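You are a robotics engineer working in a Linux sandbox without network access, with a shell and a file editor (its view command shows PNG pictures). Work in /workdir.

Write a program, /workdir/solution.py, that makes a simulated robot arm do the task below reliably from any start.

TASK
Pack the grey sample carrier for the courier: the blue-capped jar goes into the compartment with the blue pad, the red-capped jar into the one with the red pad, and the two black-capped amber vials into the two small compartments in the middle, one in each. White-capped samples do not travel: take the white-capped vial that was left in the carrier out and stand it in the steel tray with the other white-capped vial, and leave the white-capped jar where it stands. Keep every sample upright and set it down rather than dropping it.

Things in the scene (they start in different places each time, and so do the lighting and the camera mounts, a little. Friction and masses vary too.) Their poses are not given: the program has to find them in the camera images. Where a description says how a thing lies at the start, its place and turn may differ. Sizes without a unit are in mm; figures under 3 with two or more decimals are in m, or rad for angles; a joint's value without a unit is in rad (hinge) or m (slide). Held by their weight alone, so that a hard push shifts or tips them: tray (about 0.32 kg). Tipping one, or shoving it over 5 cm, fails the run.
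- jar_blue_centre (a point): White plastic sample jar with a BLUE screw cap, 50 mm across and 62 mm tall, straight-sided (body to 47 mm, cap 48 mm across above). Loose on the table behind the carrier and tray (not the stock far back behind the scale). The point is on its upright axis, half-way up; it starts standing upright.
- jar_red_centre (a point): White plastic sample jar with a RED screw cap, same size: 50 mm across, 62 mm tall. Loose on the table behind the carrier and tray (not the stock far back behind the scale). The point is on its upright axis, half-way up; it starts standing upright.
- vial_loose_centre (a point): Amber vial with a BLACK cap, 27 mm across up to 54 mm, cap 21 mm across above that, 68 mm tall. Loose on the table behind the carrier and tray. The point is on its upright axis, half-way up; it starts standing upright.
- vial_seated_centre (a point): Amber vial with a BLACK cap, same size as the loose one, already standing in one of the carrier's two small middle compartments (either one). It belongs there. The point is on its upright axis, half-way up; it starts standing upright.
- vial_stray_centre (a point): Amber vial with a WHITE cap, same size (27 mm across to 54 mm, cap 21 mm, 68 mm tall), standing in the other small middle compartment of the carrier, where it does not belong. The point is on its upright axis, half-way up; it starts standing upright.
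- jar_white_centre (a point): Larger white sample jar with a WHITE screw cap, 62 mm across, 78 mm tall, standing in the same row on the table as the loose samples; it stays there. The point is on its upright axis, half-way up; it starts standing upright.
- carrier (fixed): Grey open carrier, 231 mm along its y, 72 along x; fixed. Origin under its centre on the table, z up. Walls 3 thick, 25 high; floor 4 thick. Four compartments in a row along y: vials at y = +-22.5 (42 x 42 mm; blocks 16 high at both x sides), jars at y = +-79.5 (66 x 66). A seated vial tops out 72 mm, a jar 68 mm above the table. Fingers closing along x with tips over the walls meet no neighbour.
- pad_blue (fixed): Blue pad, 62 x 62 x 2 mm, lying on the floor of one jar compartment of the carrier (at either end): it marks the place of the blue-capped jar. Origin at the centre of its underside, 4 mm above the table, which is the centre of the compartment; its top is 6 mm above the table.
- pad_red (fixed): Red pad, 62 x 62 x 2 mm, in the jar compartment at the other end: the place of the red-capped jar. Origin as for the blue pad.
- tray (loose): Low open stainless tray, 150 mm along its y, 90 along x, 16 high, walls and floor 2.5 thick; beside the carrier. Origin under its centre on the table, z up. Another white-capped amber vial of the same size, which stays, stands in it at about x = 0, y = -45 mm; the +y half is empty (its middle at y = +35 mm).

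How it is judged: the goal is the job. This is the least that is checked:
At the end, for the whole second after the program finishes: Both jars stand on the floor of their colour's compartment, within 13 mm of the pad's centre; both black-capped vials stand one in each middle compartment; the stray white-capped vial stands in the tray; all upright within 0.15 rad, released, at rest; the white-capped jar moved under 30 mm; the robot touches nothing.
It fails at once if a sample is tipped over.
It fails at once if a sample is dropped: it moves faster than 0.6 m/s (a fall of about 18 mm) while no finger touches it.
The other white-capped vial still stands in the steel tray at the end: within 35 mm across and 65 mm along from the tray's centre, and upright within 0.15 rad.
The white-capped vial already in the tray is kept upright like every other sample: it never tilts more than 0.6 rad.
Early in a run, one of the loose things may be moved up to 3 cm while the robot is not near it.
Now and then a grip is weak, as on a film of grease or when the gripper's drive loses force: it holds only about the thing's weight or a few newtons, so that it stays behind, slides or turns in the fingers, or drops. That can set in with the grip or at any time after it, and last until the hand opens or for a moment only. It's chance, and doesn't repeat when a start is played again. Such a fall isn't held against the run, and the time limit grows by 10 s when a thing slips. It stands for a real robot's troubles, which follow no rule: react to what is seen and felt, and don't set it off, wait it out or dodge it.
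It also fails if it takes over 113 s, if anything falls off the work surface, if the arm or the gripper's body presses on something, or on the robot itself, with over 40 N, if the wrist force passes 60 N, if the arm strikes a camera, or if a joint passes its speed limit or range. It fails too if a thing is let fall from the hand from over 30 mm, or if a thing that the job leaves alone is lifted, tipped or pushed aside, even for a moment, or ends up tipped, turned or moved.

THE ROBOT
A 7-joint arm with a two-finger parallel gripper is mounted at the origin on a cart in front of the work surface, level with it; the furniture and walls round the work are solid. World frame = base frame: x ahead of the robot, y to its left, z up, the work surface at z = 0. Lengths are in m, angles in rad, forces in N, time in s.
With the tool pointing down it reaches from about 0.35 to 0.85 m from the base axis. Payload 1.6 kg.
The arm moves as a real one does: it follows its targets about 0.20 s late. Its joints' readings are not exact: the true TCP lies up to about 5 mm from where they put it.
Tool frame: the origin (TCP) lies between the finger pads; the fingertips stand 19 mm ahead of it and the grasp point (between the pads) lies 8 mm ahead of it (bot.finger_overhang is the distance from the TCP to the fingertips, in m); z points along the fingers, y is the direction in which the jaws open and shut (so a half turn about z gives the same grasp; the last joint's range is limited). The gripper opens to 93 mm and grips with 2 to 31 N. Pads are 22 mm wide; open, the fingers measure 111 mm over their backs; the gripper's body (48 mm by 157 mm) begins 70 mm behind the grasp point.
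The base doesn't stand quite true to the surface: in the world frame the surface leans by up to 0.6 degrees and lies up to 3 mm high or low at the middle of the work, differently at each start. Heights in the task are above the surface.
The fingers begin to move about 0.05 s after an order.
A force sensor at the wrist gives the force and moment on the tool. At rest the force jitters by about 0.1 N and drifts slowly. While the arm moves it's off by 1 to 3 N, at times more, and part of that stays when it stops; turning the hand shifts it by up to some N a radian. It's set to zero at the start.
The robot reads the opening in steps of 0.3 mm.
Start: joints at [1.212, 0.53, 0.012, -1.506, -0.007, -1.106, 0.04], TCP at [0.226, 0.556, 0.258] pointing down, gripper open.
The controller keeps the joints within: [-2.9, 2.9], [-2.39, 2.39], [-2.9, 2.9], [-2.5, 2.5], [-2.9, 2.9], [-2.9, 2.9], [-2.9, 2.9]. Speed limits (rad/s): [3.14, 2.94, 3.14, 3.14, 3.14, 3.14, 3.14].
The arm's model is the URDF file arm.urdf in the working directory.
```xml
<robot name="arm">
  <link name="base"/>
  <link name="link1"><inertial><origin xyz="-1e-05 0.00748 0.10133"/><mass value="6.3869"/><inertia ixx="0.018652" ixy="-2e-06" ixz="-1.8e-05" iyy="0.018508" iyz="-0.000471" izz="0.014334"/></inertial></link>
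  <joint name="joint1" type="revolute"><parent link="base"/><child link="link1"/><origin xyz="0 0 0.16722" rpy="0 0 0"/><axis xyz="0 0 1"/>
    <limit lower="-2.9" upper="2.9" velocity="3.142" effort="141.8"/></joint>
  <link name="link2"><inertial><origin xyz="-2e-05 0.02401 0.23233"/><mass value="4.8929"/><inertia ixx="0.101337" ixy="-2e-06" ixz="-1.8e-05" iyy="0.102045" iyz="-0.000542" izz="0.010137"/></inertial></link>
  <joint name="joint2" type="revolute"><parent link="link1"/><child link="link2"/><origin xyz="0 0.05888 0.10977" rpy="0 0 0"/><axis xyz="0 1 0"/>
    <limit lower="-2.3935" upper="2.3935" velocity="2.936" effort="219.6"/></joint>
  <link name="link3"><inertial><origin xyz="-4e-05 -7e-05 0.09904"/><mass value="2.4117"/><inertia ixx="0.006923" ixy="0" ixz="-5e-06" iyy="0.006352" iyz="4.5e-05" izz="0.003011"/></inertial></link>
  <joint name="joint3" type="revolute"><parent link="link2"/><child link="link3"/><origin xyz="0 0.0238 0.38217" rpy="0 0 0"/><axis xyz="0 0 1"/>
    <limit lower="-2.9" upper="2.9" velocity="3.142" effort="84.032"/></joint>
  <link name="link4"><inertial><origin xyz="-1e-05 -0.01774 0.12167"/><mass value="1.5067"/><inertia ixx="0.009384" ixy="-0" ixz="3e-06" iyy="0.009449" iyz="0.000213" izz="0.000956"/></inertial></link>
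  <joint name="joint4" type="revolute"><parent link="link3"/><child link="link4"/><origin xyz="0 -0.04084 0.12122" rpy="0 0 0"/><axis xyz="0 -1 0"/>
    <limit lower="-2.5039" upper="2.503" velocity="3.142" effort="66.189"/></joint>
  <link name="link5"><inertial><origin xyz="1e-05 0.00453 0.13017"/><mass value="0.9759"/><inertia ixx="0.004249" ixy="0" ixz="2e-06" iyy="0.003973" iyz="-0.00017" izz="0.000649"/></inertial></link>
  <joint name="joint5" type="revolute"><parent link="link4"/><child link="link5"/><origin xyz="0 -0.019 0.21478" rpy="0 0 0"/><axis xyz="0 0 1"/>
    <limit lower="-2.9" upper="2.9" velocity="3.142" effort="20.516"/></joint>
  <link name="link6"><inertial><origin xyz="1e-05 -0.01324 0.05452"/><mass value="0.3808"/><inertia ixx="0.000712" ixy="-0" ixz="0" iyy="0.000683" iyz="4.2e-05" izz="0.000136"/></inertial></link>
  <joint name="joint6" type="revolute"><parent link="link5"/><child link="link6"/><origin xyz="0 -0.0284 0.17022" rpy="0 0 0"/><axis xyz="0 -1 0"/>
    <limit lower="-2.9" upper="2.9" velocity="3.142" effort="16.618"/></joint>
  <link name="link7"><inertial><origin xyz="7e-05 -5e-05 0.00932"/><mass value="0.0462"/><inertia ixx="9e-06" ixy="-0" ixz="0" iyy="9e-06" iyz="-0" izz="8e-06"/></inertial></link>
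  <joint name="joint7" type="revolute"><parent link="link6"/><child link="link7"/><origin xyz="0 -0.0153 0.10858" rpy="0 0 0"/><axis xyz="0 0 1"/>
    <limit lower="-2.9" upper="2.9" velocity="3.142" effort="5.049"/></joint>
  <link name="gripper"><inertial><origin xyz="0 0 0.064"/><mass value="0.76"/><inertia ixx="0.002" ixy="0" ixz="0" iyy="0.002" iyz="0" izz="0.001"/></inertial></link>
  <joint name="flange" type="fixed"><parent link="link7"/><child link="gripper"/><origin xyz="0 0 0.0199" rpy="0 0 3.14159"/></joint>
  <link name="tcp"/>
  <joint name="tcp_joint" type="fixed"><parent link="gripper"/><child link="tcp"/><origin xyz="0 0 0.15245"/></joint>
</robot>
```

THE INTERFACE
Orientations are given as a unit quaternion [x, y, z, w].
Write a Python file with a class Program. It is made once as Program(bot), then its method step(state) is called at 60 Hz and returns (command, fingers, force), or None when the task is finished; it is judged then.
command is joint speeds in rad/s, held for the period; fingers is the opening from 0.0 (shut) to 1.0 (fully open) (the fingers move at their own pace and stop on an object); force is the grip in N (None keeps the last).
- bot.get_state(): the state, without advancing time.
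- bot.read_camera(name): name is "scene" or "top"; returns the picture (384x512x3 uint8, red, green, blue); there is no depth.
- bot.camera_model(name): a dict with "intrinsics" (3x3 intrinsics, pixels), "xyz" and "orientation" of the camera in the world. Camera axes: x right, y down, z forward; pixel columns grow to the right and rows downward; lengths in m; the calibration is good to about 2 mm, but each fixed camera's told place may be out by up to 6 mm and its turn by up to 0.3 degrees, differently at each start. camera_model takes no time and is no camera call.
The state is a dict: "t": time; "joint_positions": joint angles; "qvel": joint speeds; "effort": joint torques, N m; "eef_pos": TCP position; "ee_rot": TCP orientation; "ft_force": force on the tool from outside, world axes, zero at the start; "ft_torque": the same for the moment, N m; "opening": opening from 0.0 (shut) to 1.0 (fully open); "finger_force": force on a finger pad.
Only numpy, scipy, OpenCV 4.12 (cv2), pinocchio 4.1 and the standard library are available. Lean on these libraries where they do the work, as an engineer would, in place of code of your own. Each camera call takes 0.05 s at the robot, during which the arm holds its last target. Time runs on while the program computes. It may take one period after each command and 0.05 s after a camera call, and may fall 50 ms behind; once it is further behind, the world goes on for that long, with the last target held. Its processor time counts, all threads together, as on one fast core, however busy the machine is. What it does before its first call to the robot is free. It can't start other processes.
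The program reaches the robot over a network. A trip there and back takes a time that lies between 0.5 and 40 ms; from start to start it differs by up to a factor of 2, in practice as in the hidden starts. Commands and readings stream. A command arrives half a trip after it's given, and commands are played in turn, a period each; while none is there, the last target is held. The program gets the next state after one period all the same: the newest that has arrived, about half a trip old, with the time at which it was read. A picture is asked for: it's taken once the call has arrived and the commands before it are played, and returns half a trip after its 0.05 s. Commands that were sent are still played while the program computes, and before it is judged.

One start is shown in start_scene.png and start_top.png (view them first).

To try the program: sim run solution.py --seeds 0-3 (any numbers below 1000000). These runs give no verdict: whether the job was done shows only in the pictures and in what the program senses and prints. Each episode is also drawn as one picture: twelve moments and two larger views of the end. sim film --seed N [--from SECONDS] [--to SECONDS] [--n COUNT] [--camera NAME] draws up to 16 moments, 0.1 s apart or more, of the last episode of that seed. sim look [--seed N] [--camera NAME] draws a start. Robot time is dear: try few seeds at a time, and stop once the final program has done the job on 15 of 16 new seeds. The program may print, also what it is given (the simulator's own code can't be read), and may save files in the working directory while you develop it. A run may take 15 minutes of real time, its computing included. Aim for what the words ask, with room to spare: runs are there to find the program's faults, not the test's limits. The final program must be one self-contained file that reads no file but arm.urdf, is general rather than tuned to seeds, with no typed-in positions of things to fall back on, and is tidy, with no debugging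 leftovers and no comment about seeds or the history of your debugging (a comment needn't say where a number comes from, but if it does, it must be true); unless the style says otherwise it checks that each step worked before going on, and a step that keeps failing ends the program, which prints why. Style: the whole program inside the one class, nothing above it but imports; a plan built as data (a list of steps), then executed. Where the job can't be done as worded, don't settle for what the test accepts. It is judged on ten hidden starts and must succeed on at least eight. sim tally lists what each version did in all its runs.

View /workdir/start_scene.png

View /workdir/start_top.png

```bash
cd /workdir; ls -la; sim --help; sim run --help; sim look --help; sim film --help; nproc; python3 -V
```

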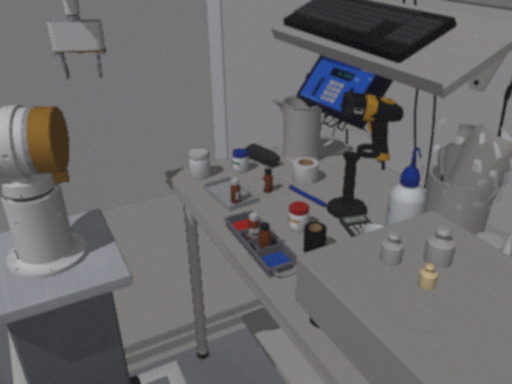

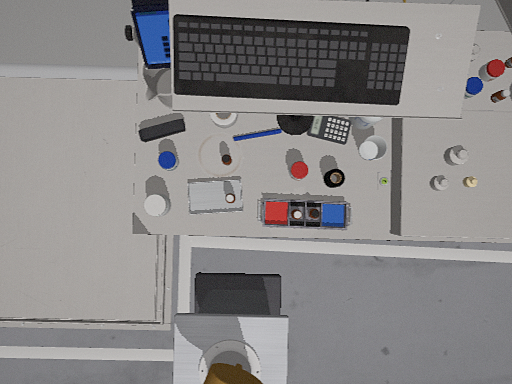

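```text
total 624
drwxr-xr-x  3 agent agent   4096 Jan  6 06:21 .
drwxr-xr-x 23 root  root    4096 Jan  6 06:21 ..
-rw-r--r--  1 agent agent   3467 Jan  1  1970 arm.urdf
drwxr-xr-x  2 agent agent   4096 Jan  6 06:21 pics
-rw-r--r--  1 agent agent 304420 Jan  1  1970 start_scene.png
-rw-r--r--  1 agent agent 312530 Jan  1  1970 start_top.png
usage: sim [-h] {run,look,film,tally} ...

positional arguments:
  {run,look,film,tally}

options:
  -h, --help            show this help message and exit
usage: sim run [-h] [--seeds SEEDS] [--film] program

positional arguments:
  program

options:
  -h, --help     show this help message and exit
  --seeds SEEDS
  --film
usage: sim look [-h] [--seed SEED] [--camera CAMERA]

options:
  -h, --help       show this help message and exit
  --seed SEED
  --camera CAMERA
usage: sim film [-h] [--seed SEED] [--from START] [--to STOP] [--n N]
                [--camera CAMERA]

options:
  -h, --help       show this help message and exit
  --seed SEED
  --from START
  --to STOP
  --n N
  --camera CAMERA
4
Python 3.13.15
```

```bash
cd /workdir; ls pics; for s in 0 1 2 3; do sim look --seed $s; done; ls pics; cat > probe.py <<'E'
import numpy as np, cv2, pickle, time, os
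class Program:
    def __init__(s,bot):
        d={}
        for n in ("scene","top"):
            d[n]=[bot.read_camera(n) for _ in range(4)]; d[n+"_m"]=bot.camera_model(n)
        d['st']=bot.get_state()
        print(d['scene_m'],d['top_m'],d['st'],bot.finger_overhang, [a for a in dir(bot) if a[0]!='_'])
        os.makedirs('data',exist_ok=True)
        k=len(os.listdir('data'))
        pickle.dump(d,open(f'data/d{k}.pkl','wb'))
    def step(s,st): return None
E
sim run probe.py --seeds 0-1; ls data pics
```

```text
picture: /workdir/pics/look_1.png
picture: /workdir/pics/look_2.png
picture: /workdir/pics/look_3.png
picture: /workdir/pics/look_4.png
look_1.png
look_2.png
look_3.png
look_4.png
seed 0: ran (2.0 s)
  peaks (forces smoothed over 0.04 s; joint_speed as a share of its limit): {'wrist_N': 0.02, 'joint_speed': 0.0}
  printed:
    {'intrinsics': array([[487.00281799,   0.        , 254.91149482],
           [  0.        , 487.00281799, 192.91279635],
           [  0.        ,   0.        ,   1.        ]]), 'xyz': array([ 0.02500308, -1.04131918,  0.62173872]), 'orientation': array([ 0.82932981, -0.20726131,  0.10784778, -0.50756642])} {'intrinsics': array([[493.95971616,   0.        , 258.93267851],
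           [  0.        , 493.95971616, 188.43118235],
           [  0.        ,   0.        ,   1.        ]]), 'xyz': array([ 0.46066701, -0.04684868,  1.3720803 ]), 'orientation': array([ 0.70781482, -0.70598252,  0.01559001, -0.01854222])} {'t': 0.6833, 'joint_positions': array([ 1.21222221,  0.53069821,  0.01185737, -1.50560848, -0.00658671,
           -1.106131  ,  0.04039844]), 'qvel': array([-1.52170658e-04,  5.13532546e-04,  1.10099956e-05, -3.62371942e-05,
            6.44330292e-04,  7.87814988e-04, -5.37752787e-05]), 'effort': array([-6.41814650e-02, -2.93990627e+01, -1.28370129e+00,  9.57444429e+00,
           -3.96228901e-01,  5.55190011e-03, -2.89289343e-02]), 'eef_pos': array([0.22571025, 0.55590052, 0.25704188]), 'ee_rot': array([ 8.29545210e-01,  5.58439413e-01, -3.58794124e-04,  1.91642557e-04]), 'ft_force': array([-0.05765631, -0.16530421,  0.01662902]), 'ft_torque': array([-0.00115558,  0.00114728, -0.0028598 ]), 'finger_force': 0.0, 'opening': 0.9987556318386613} 0.019 ['Unreachable', 'camera_model', 'finger_overhang', 'get_state', 'read_camera']
seed 1: ran (1.9 s)
  peaks (forces smoothed over 0.04 s; joint_speed as a share of its limit): {'wrist_N': 0.01, 'joint_speed': 0.0}
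  printed:
    {'intrinsics': array([[487.00281799,   0.        , 254.91149482],
           [  0.        , 487.00281799, 192.91279635],
           [  0.        ,   0.        ,   1.        ]]), 'xyz': array([ 0.04627722, -1.01911431,  0.63140232]), 'orientation': array([ 0.83325075, -0.20234957,  0.11602479, -0.50128444])} {'intrinsics': array([[493.95971616,   0.        , 258.93267851],
           [  0.        , 493.95971616, 188.43118235],
           [  0.        ,   0.        ,   1.        ]]), 'xyz': array([ 0.47150766, -0.04915499,  1.36509624]), 'orientation': array([-0.7002569 ,  0.71383965, -0.00798628,  0.003073  ])} {'t': 0.5917, 'joint_positions': array([ 1.21221246,  0.53066441,  0.01187308, -1.50615506, -0.00657585,
           -1.10613428,  0.04037392]), 'qvel': array([-4.07504002e-04, -9.25418691e-04, -1.30665199e-04,  3.93585941e-05,
           -4.12369786e-04, -6.04629394e-05, -3.19137553e-05]), 'effort': array([-2.62527176e-01, -2.91005614e+01, -1.35114316e+00,  8.64945706e+00,
           -4.03168149e-01,  7.38572577e-03,  3.98552157e-02]), 'eef_pos': array([0.22561999, 0.55567033, 0.25687302]), 'ee_rot': array([ 8.29537640e-01,  5.58450412e-01, -5.72369520e-04,  3.36639912e-04]), 'ft_force': array([-0.05388537, -0.00897562, -0.00753603]), 'ft_torque': array([0.00352834, 0.00368301, 0.0028482 ]), 'finger_force': 0.0, 'opening': 0.9987556318386613} 0.019 ['Unreachable', 'camera_model', 'finger_overhang', 'get_state', 'read_camera']
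2 run
data:
d0.pkl
d1.pkl

pics:
look_1.png
look_2.png
look_3.png
look_4.png
```

View /workdir/pics/look_1.png

View /workdir/pics/look_2.png

View /workdir/pics/look_3.png

View /workdir/pics/look_4.png

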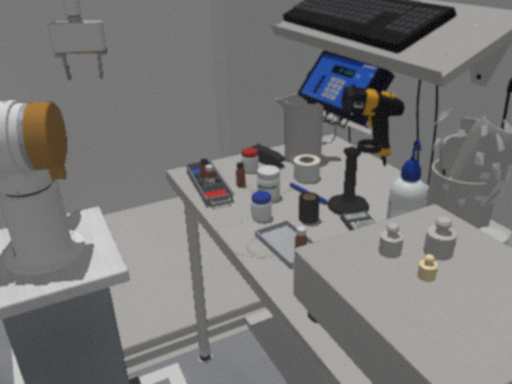

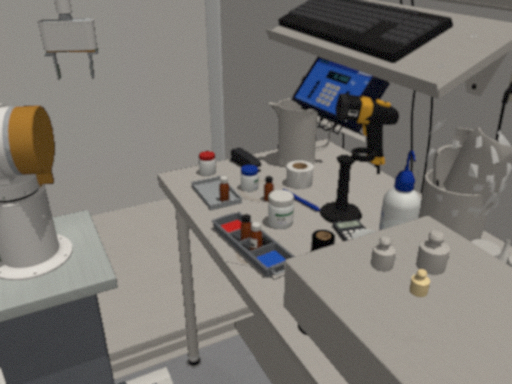

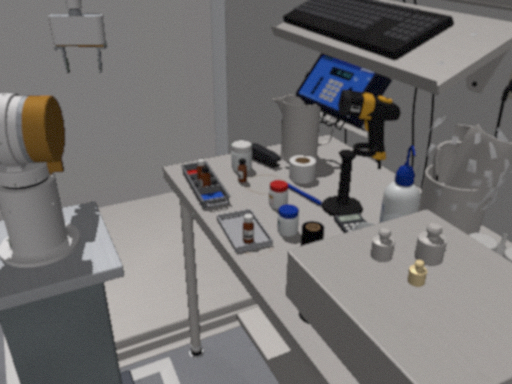

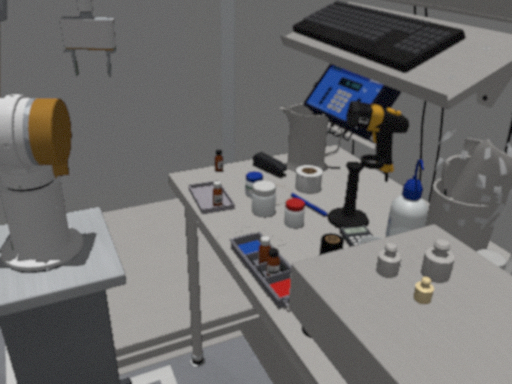

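```bash
cd /workdir; sed -i '/print(/d' probe.py; sim run probe.py --seeds 2-11 | grep seed; cat > viz.py <<'E'
import numpy as np, cv2, pickle,sys
from scipy.spatial.transform import Rotation as R
def load(k): return pickle.load(open(f'data/d{k}.pkl','rb'))
def proj(m,P):
    p=(np.asarray(P)-m['xyz'])@R.from_quat(m['orientation']).as_matrix()
    p=p@m['intrinsics'].T
    return p[...,:2]/p[...,2:]
def rect(img,m,z,res=0.0007,x=(0.30,0.72),y=(-0.45,0.33)):
    X,Y=np.meshgrid(np.arange(x[1],x[0],-res),np.arange(y[1],y[0],-res),indexing='ij')
    uv=proj(m,np.stack([X,Y,np.full_like(X,z)],-1)).astype(np.float32)
    return cv2.remap(img,uv[...,0],uv[...,1],cv2.INTER_CUBIC)
if __name__=='__main__':
    for j in range(3):
        ims=[]
        for k in range(4*j,4*j+4):
            d=load(k); im=d['top'][0]
            ims.append(rect(im,d['top_m'],0,res=0.0008))
        cv2.imwrite(f'pics/r{j}.png',np.vstack([np.hstack(ims[:2]),np.hstack(ims[2:])])[...,::-1])
    d=load(0); print(np.std(np.array(d['top'],float),0).mean(),np.std(np.array(d['scene'],float),0).mean())
E
python3 viz.py; ls data
```

View /workdir/pics/r0.png

View /workdir/pics/r1.png

View /workdir/pics/r2.png

```text
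seed 2: ran (1.98 s)
seed 3: ran (1.9 s)
seed 4: ran (1.95 s)
seed 5: ran (1.93 s)
seed 6: ran (1.97 s)
seed 7: ran (2.02 s)
seed 8: ran (1.98 s)
seed 9: ran (1.9 s)
seed 10: ran (1.93 s)
seed 11: ran (1.92 s)
1.6142460955930729 1.6787144828557095
d0.pkl
d1.pkl
d10.pkl
d11.pkl
d2.pkl
d3.pkl
d4.pkl
d5.pkl
d6.pkl
d7.pkl
d8.pkl
d9.pkl
```

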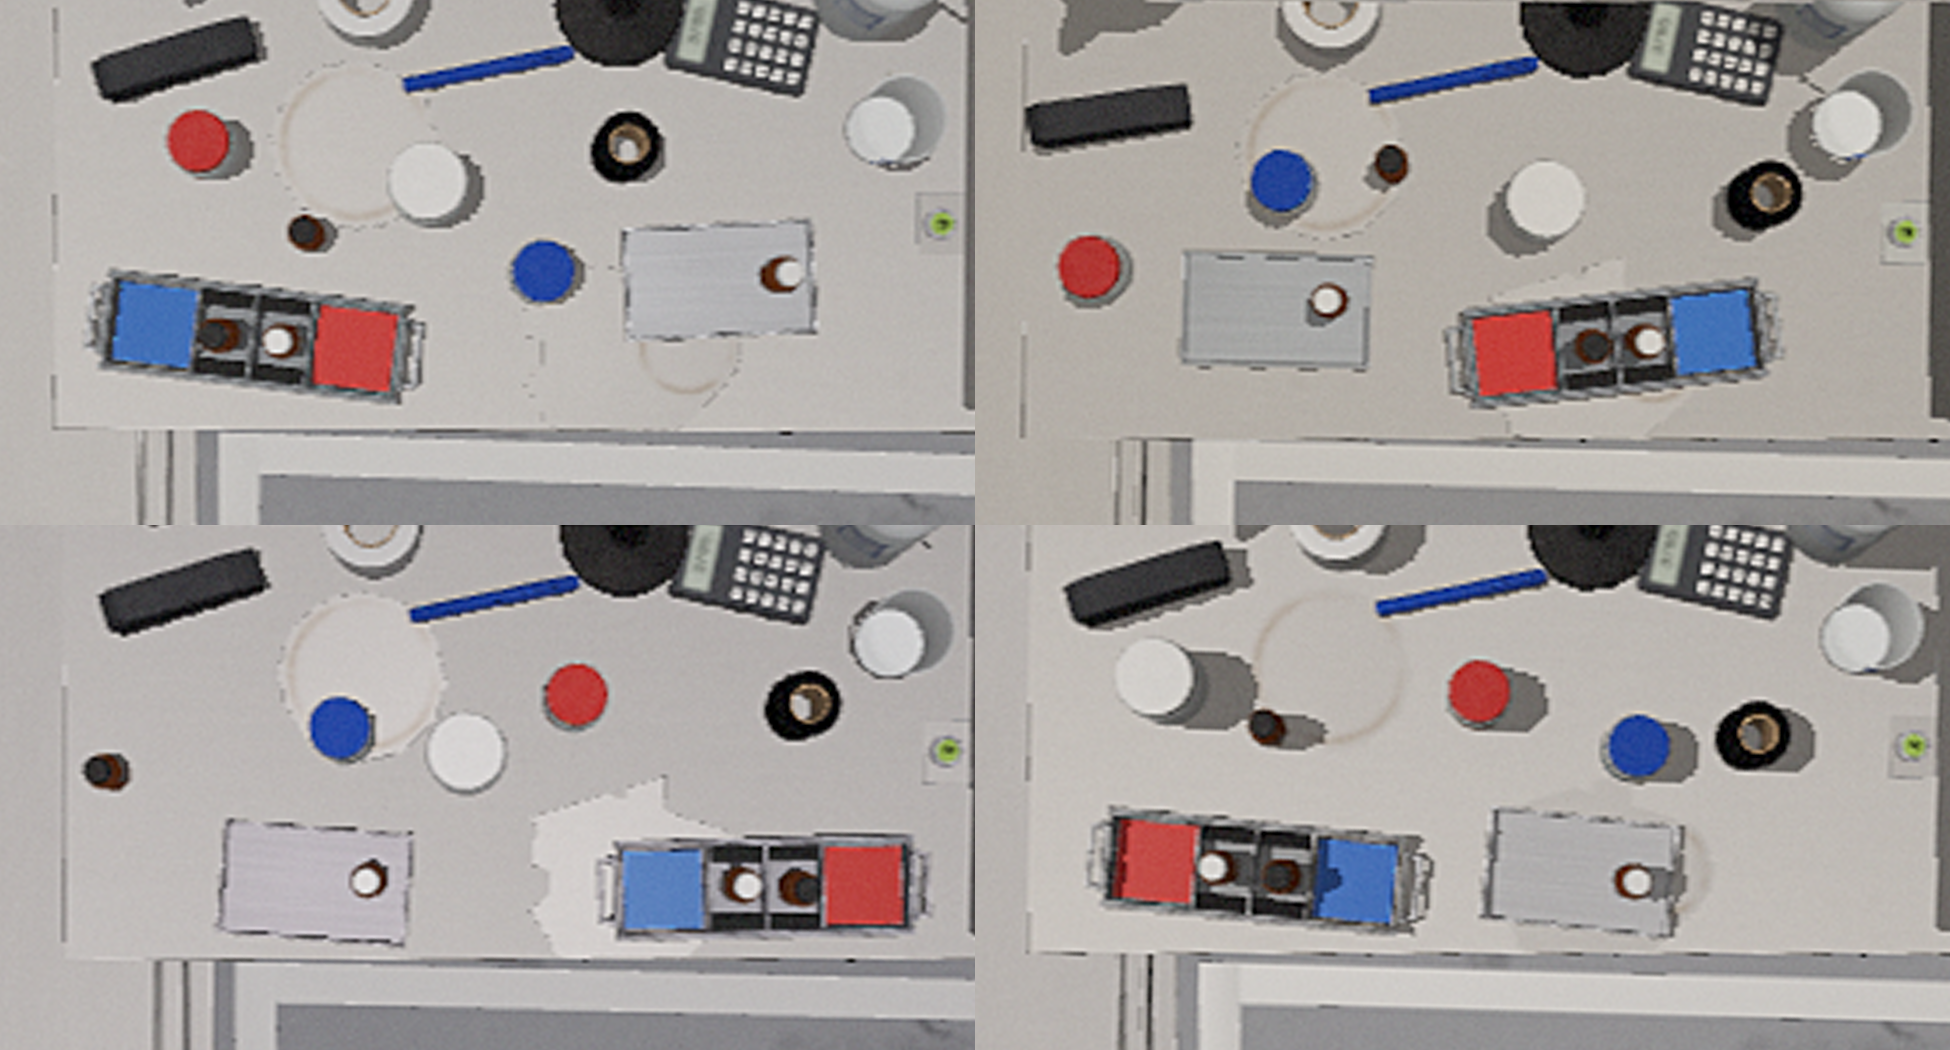

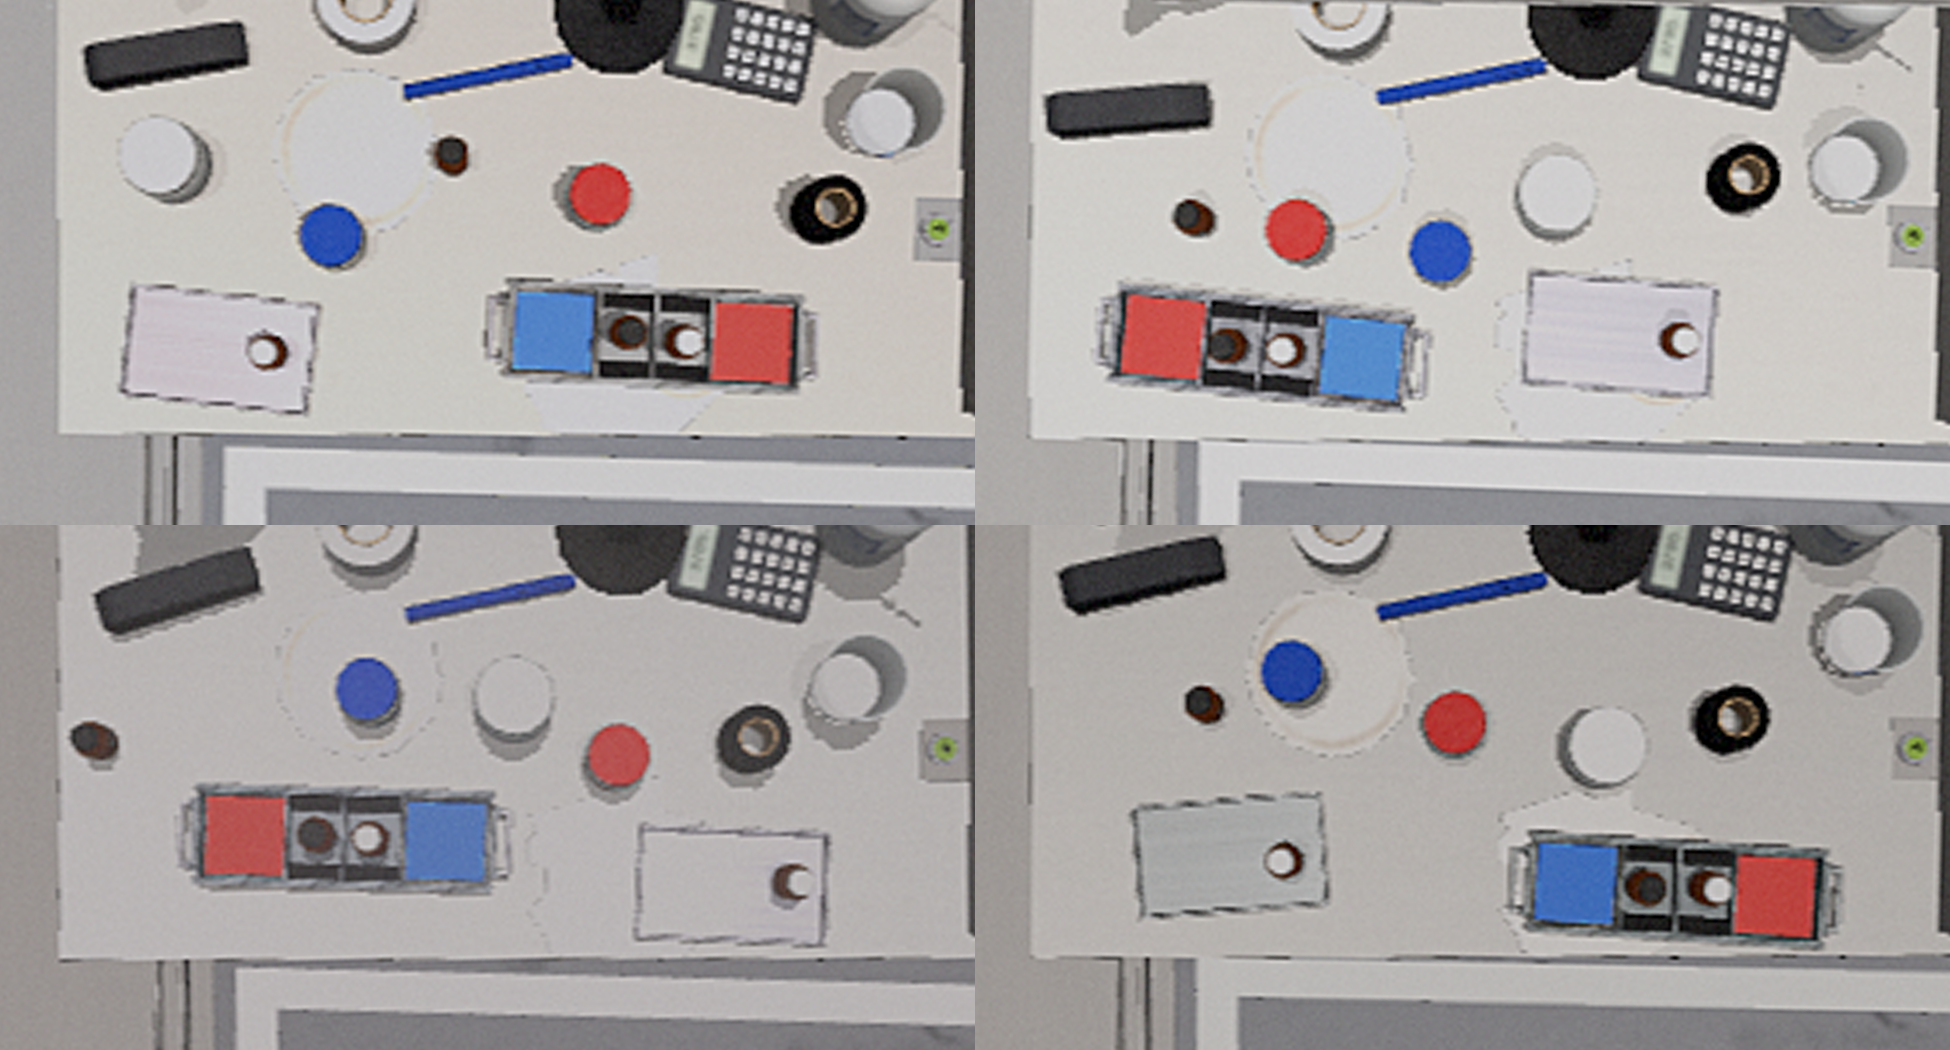

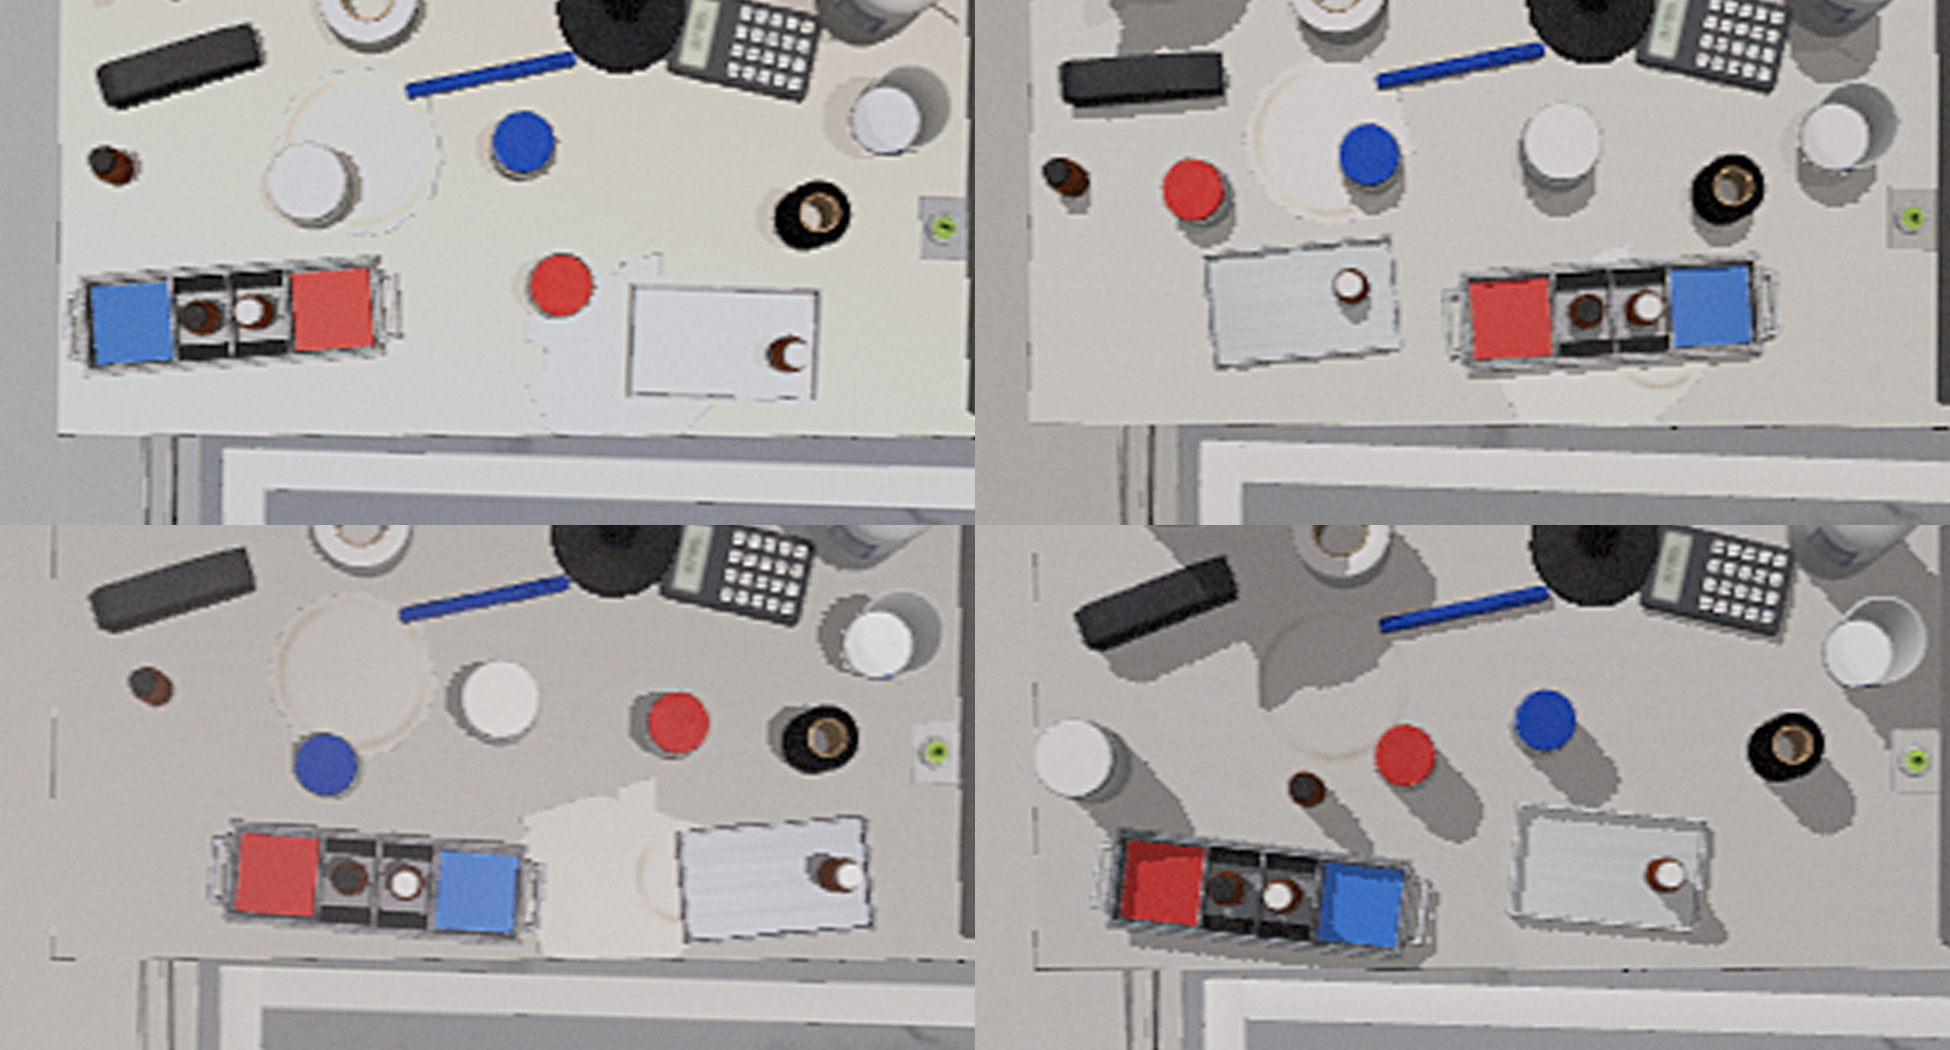

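```bash
cd /workdir; python3 -c "
from viz import *
d=load(0)
for n in ('top','scene'):
    im=np.mean(d[n],0).astype(np.uint8)
    cv2.imwrite(f'pics/{n}0.png',cv2.resize(im,None,fx=3,fy=3,interpolation=cv2.INTER_CUBIC)[...,::-1])
"
```

View /workdir/pics/top0.png

View /workdir/pics/scene0.png

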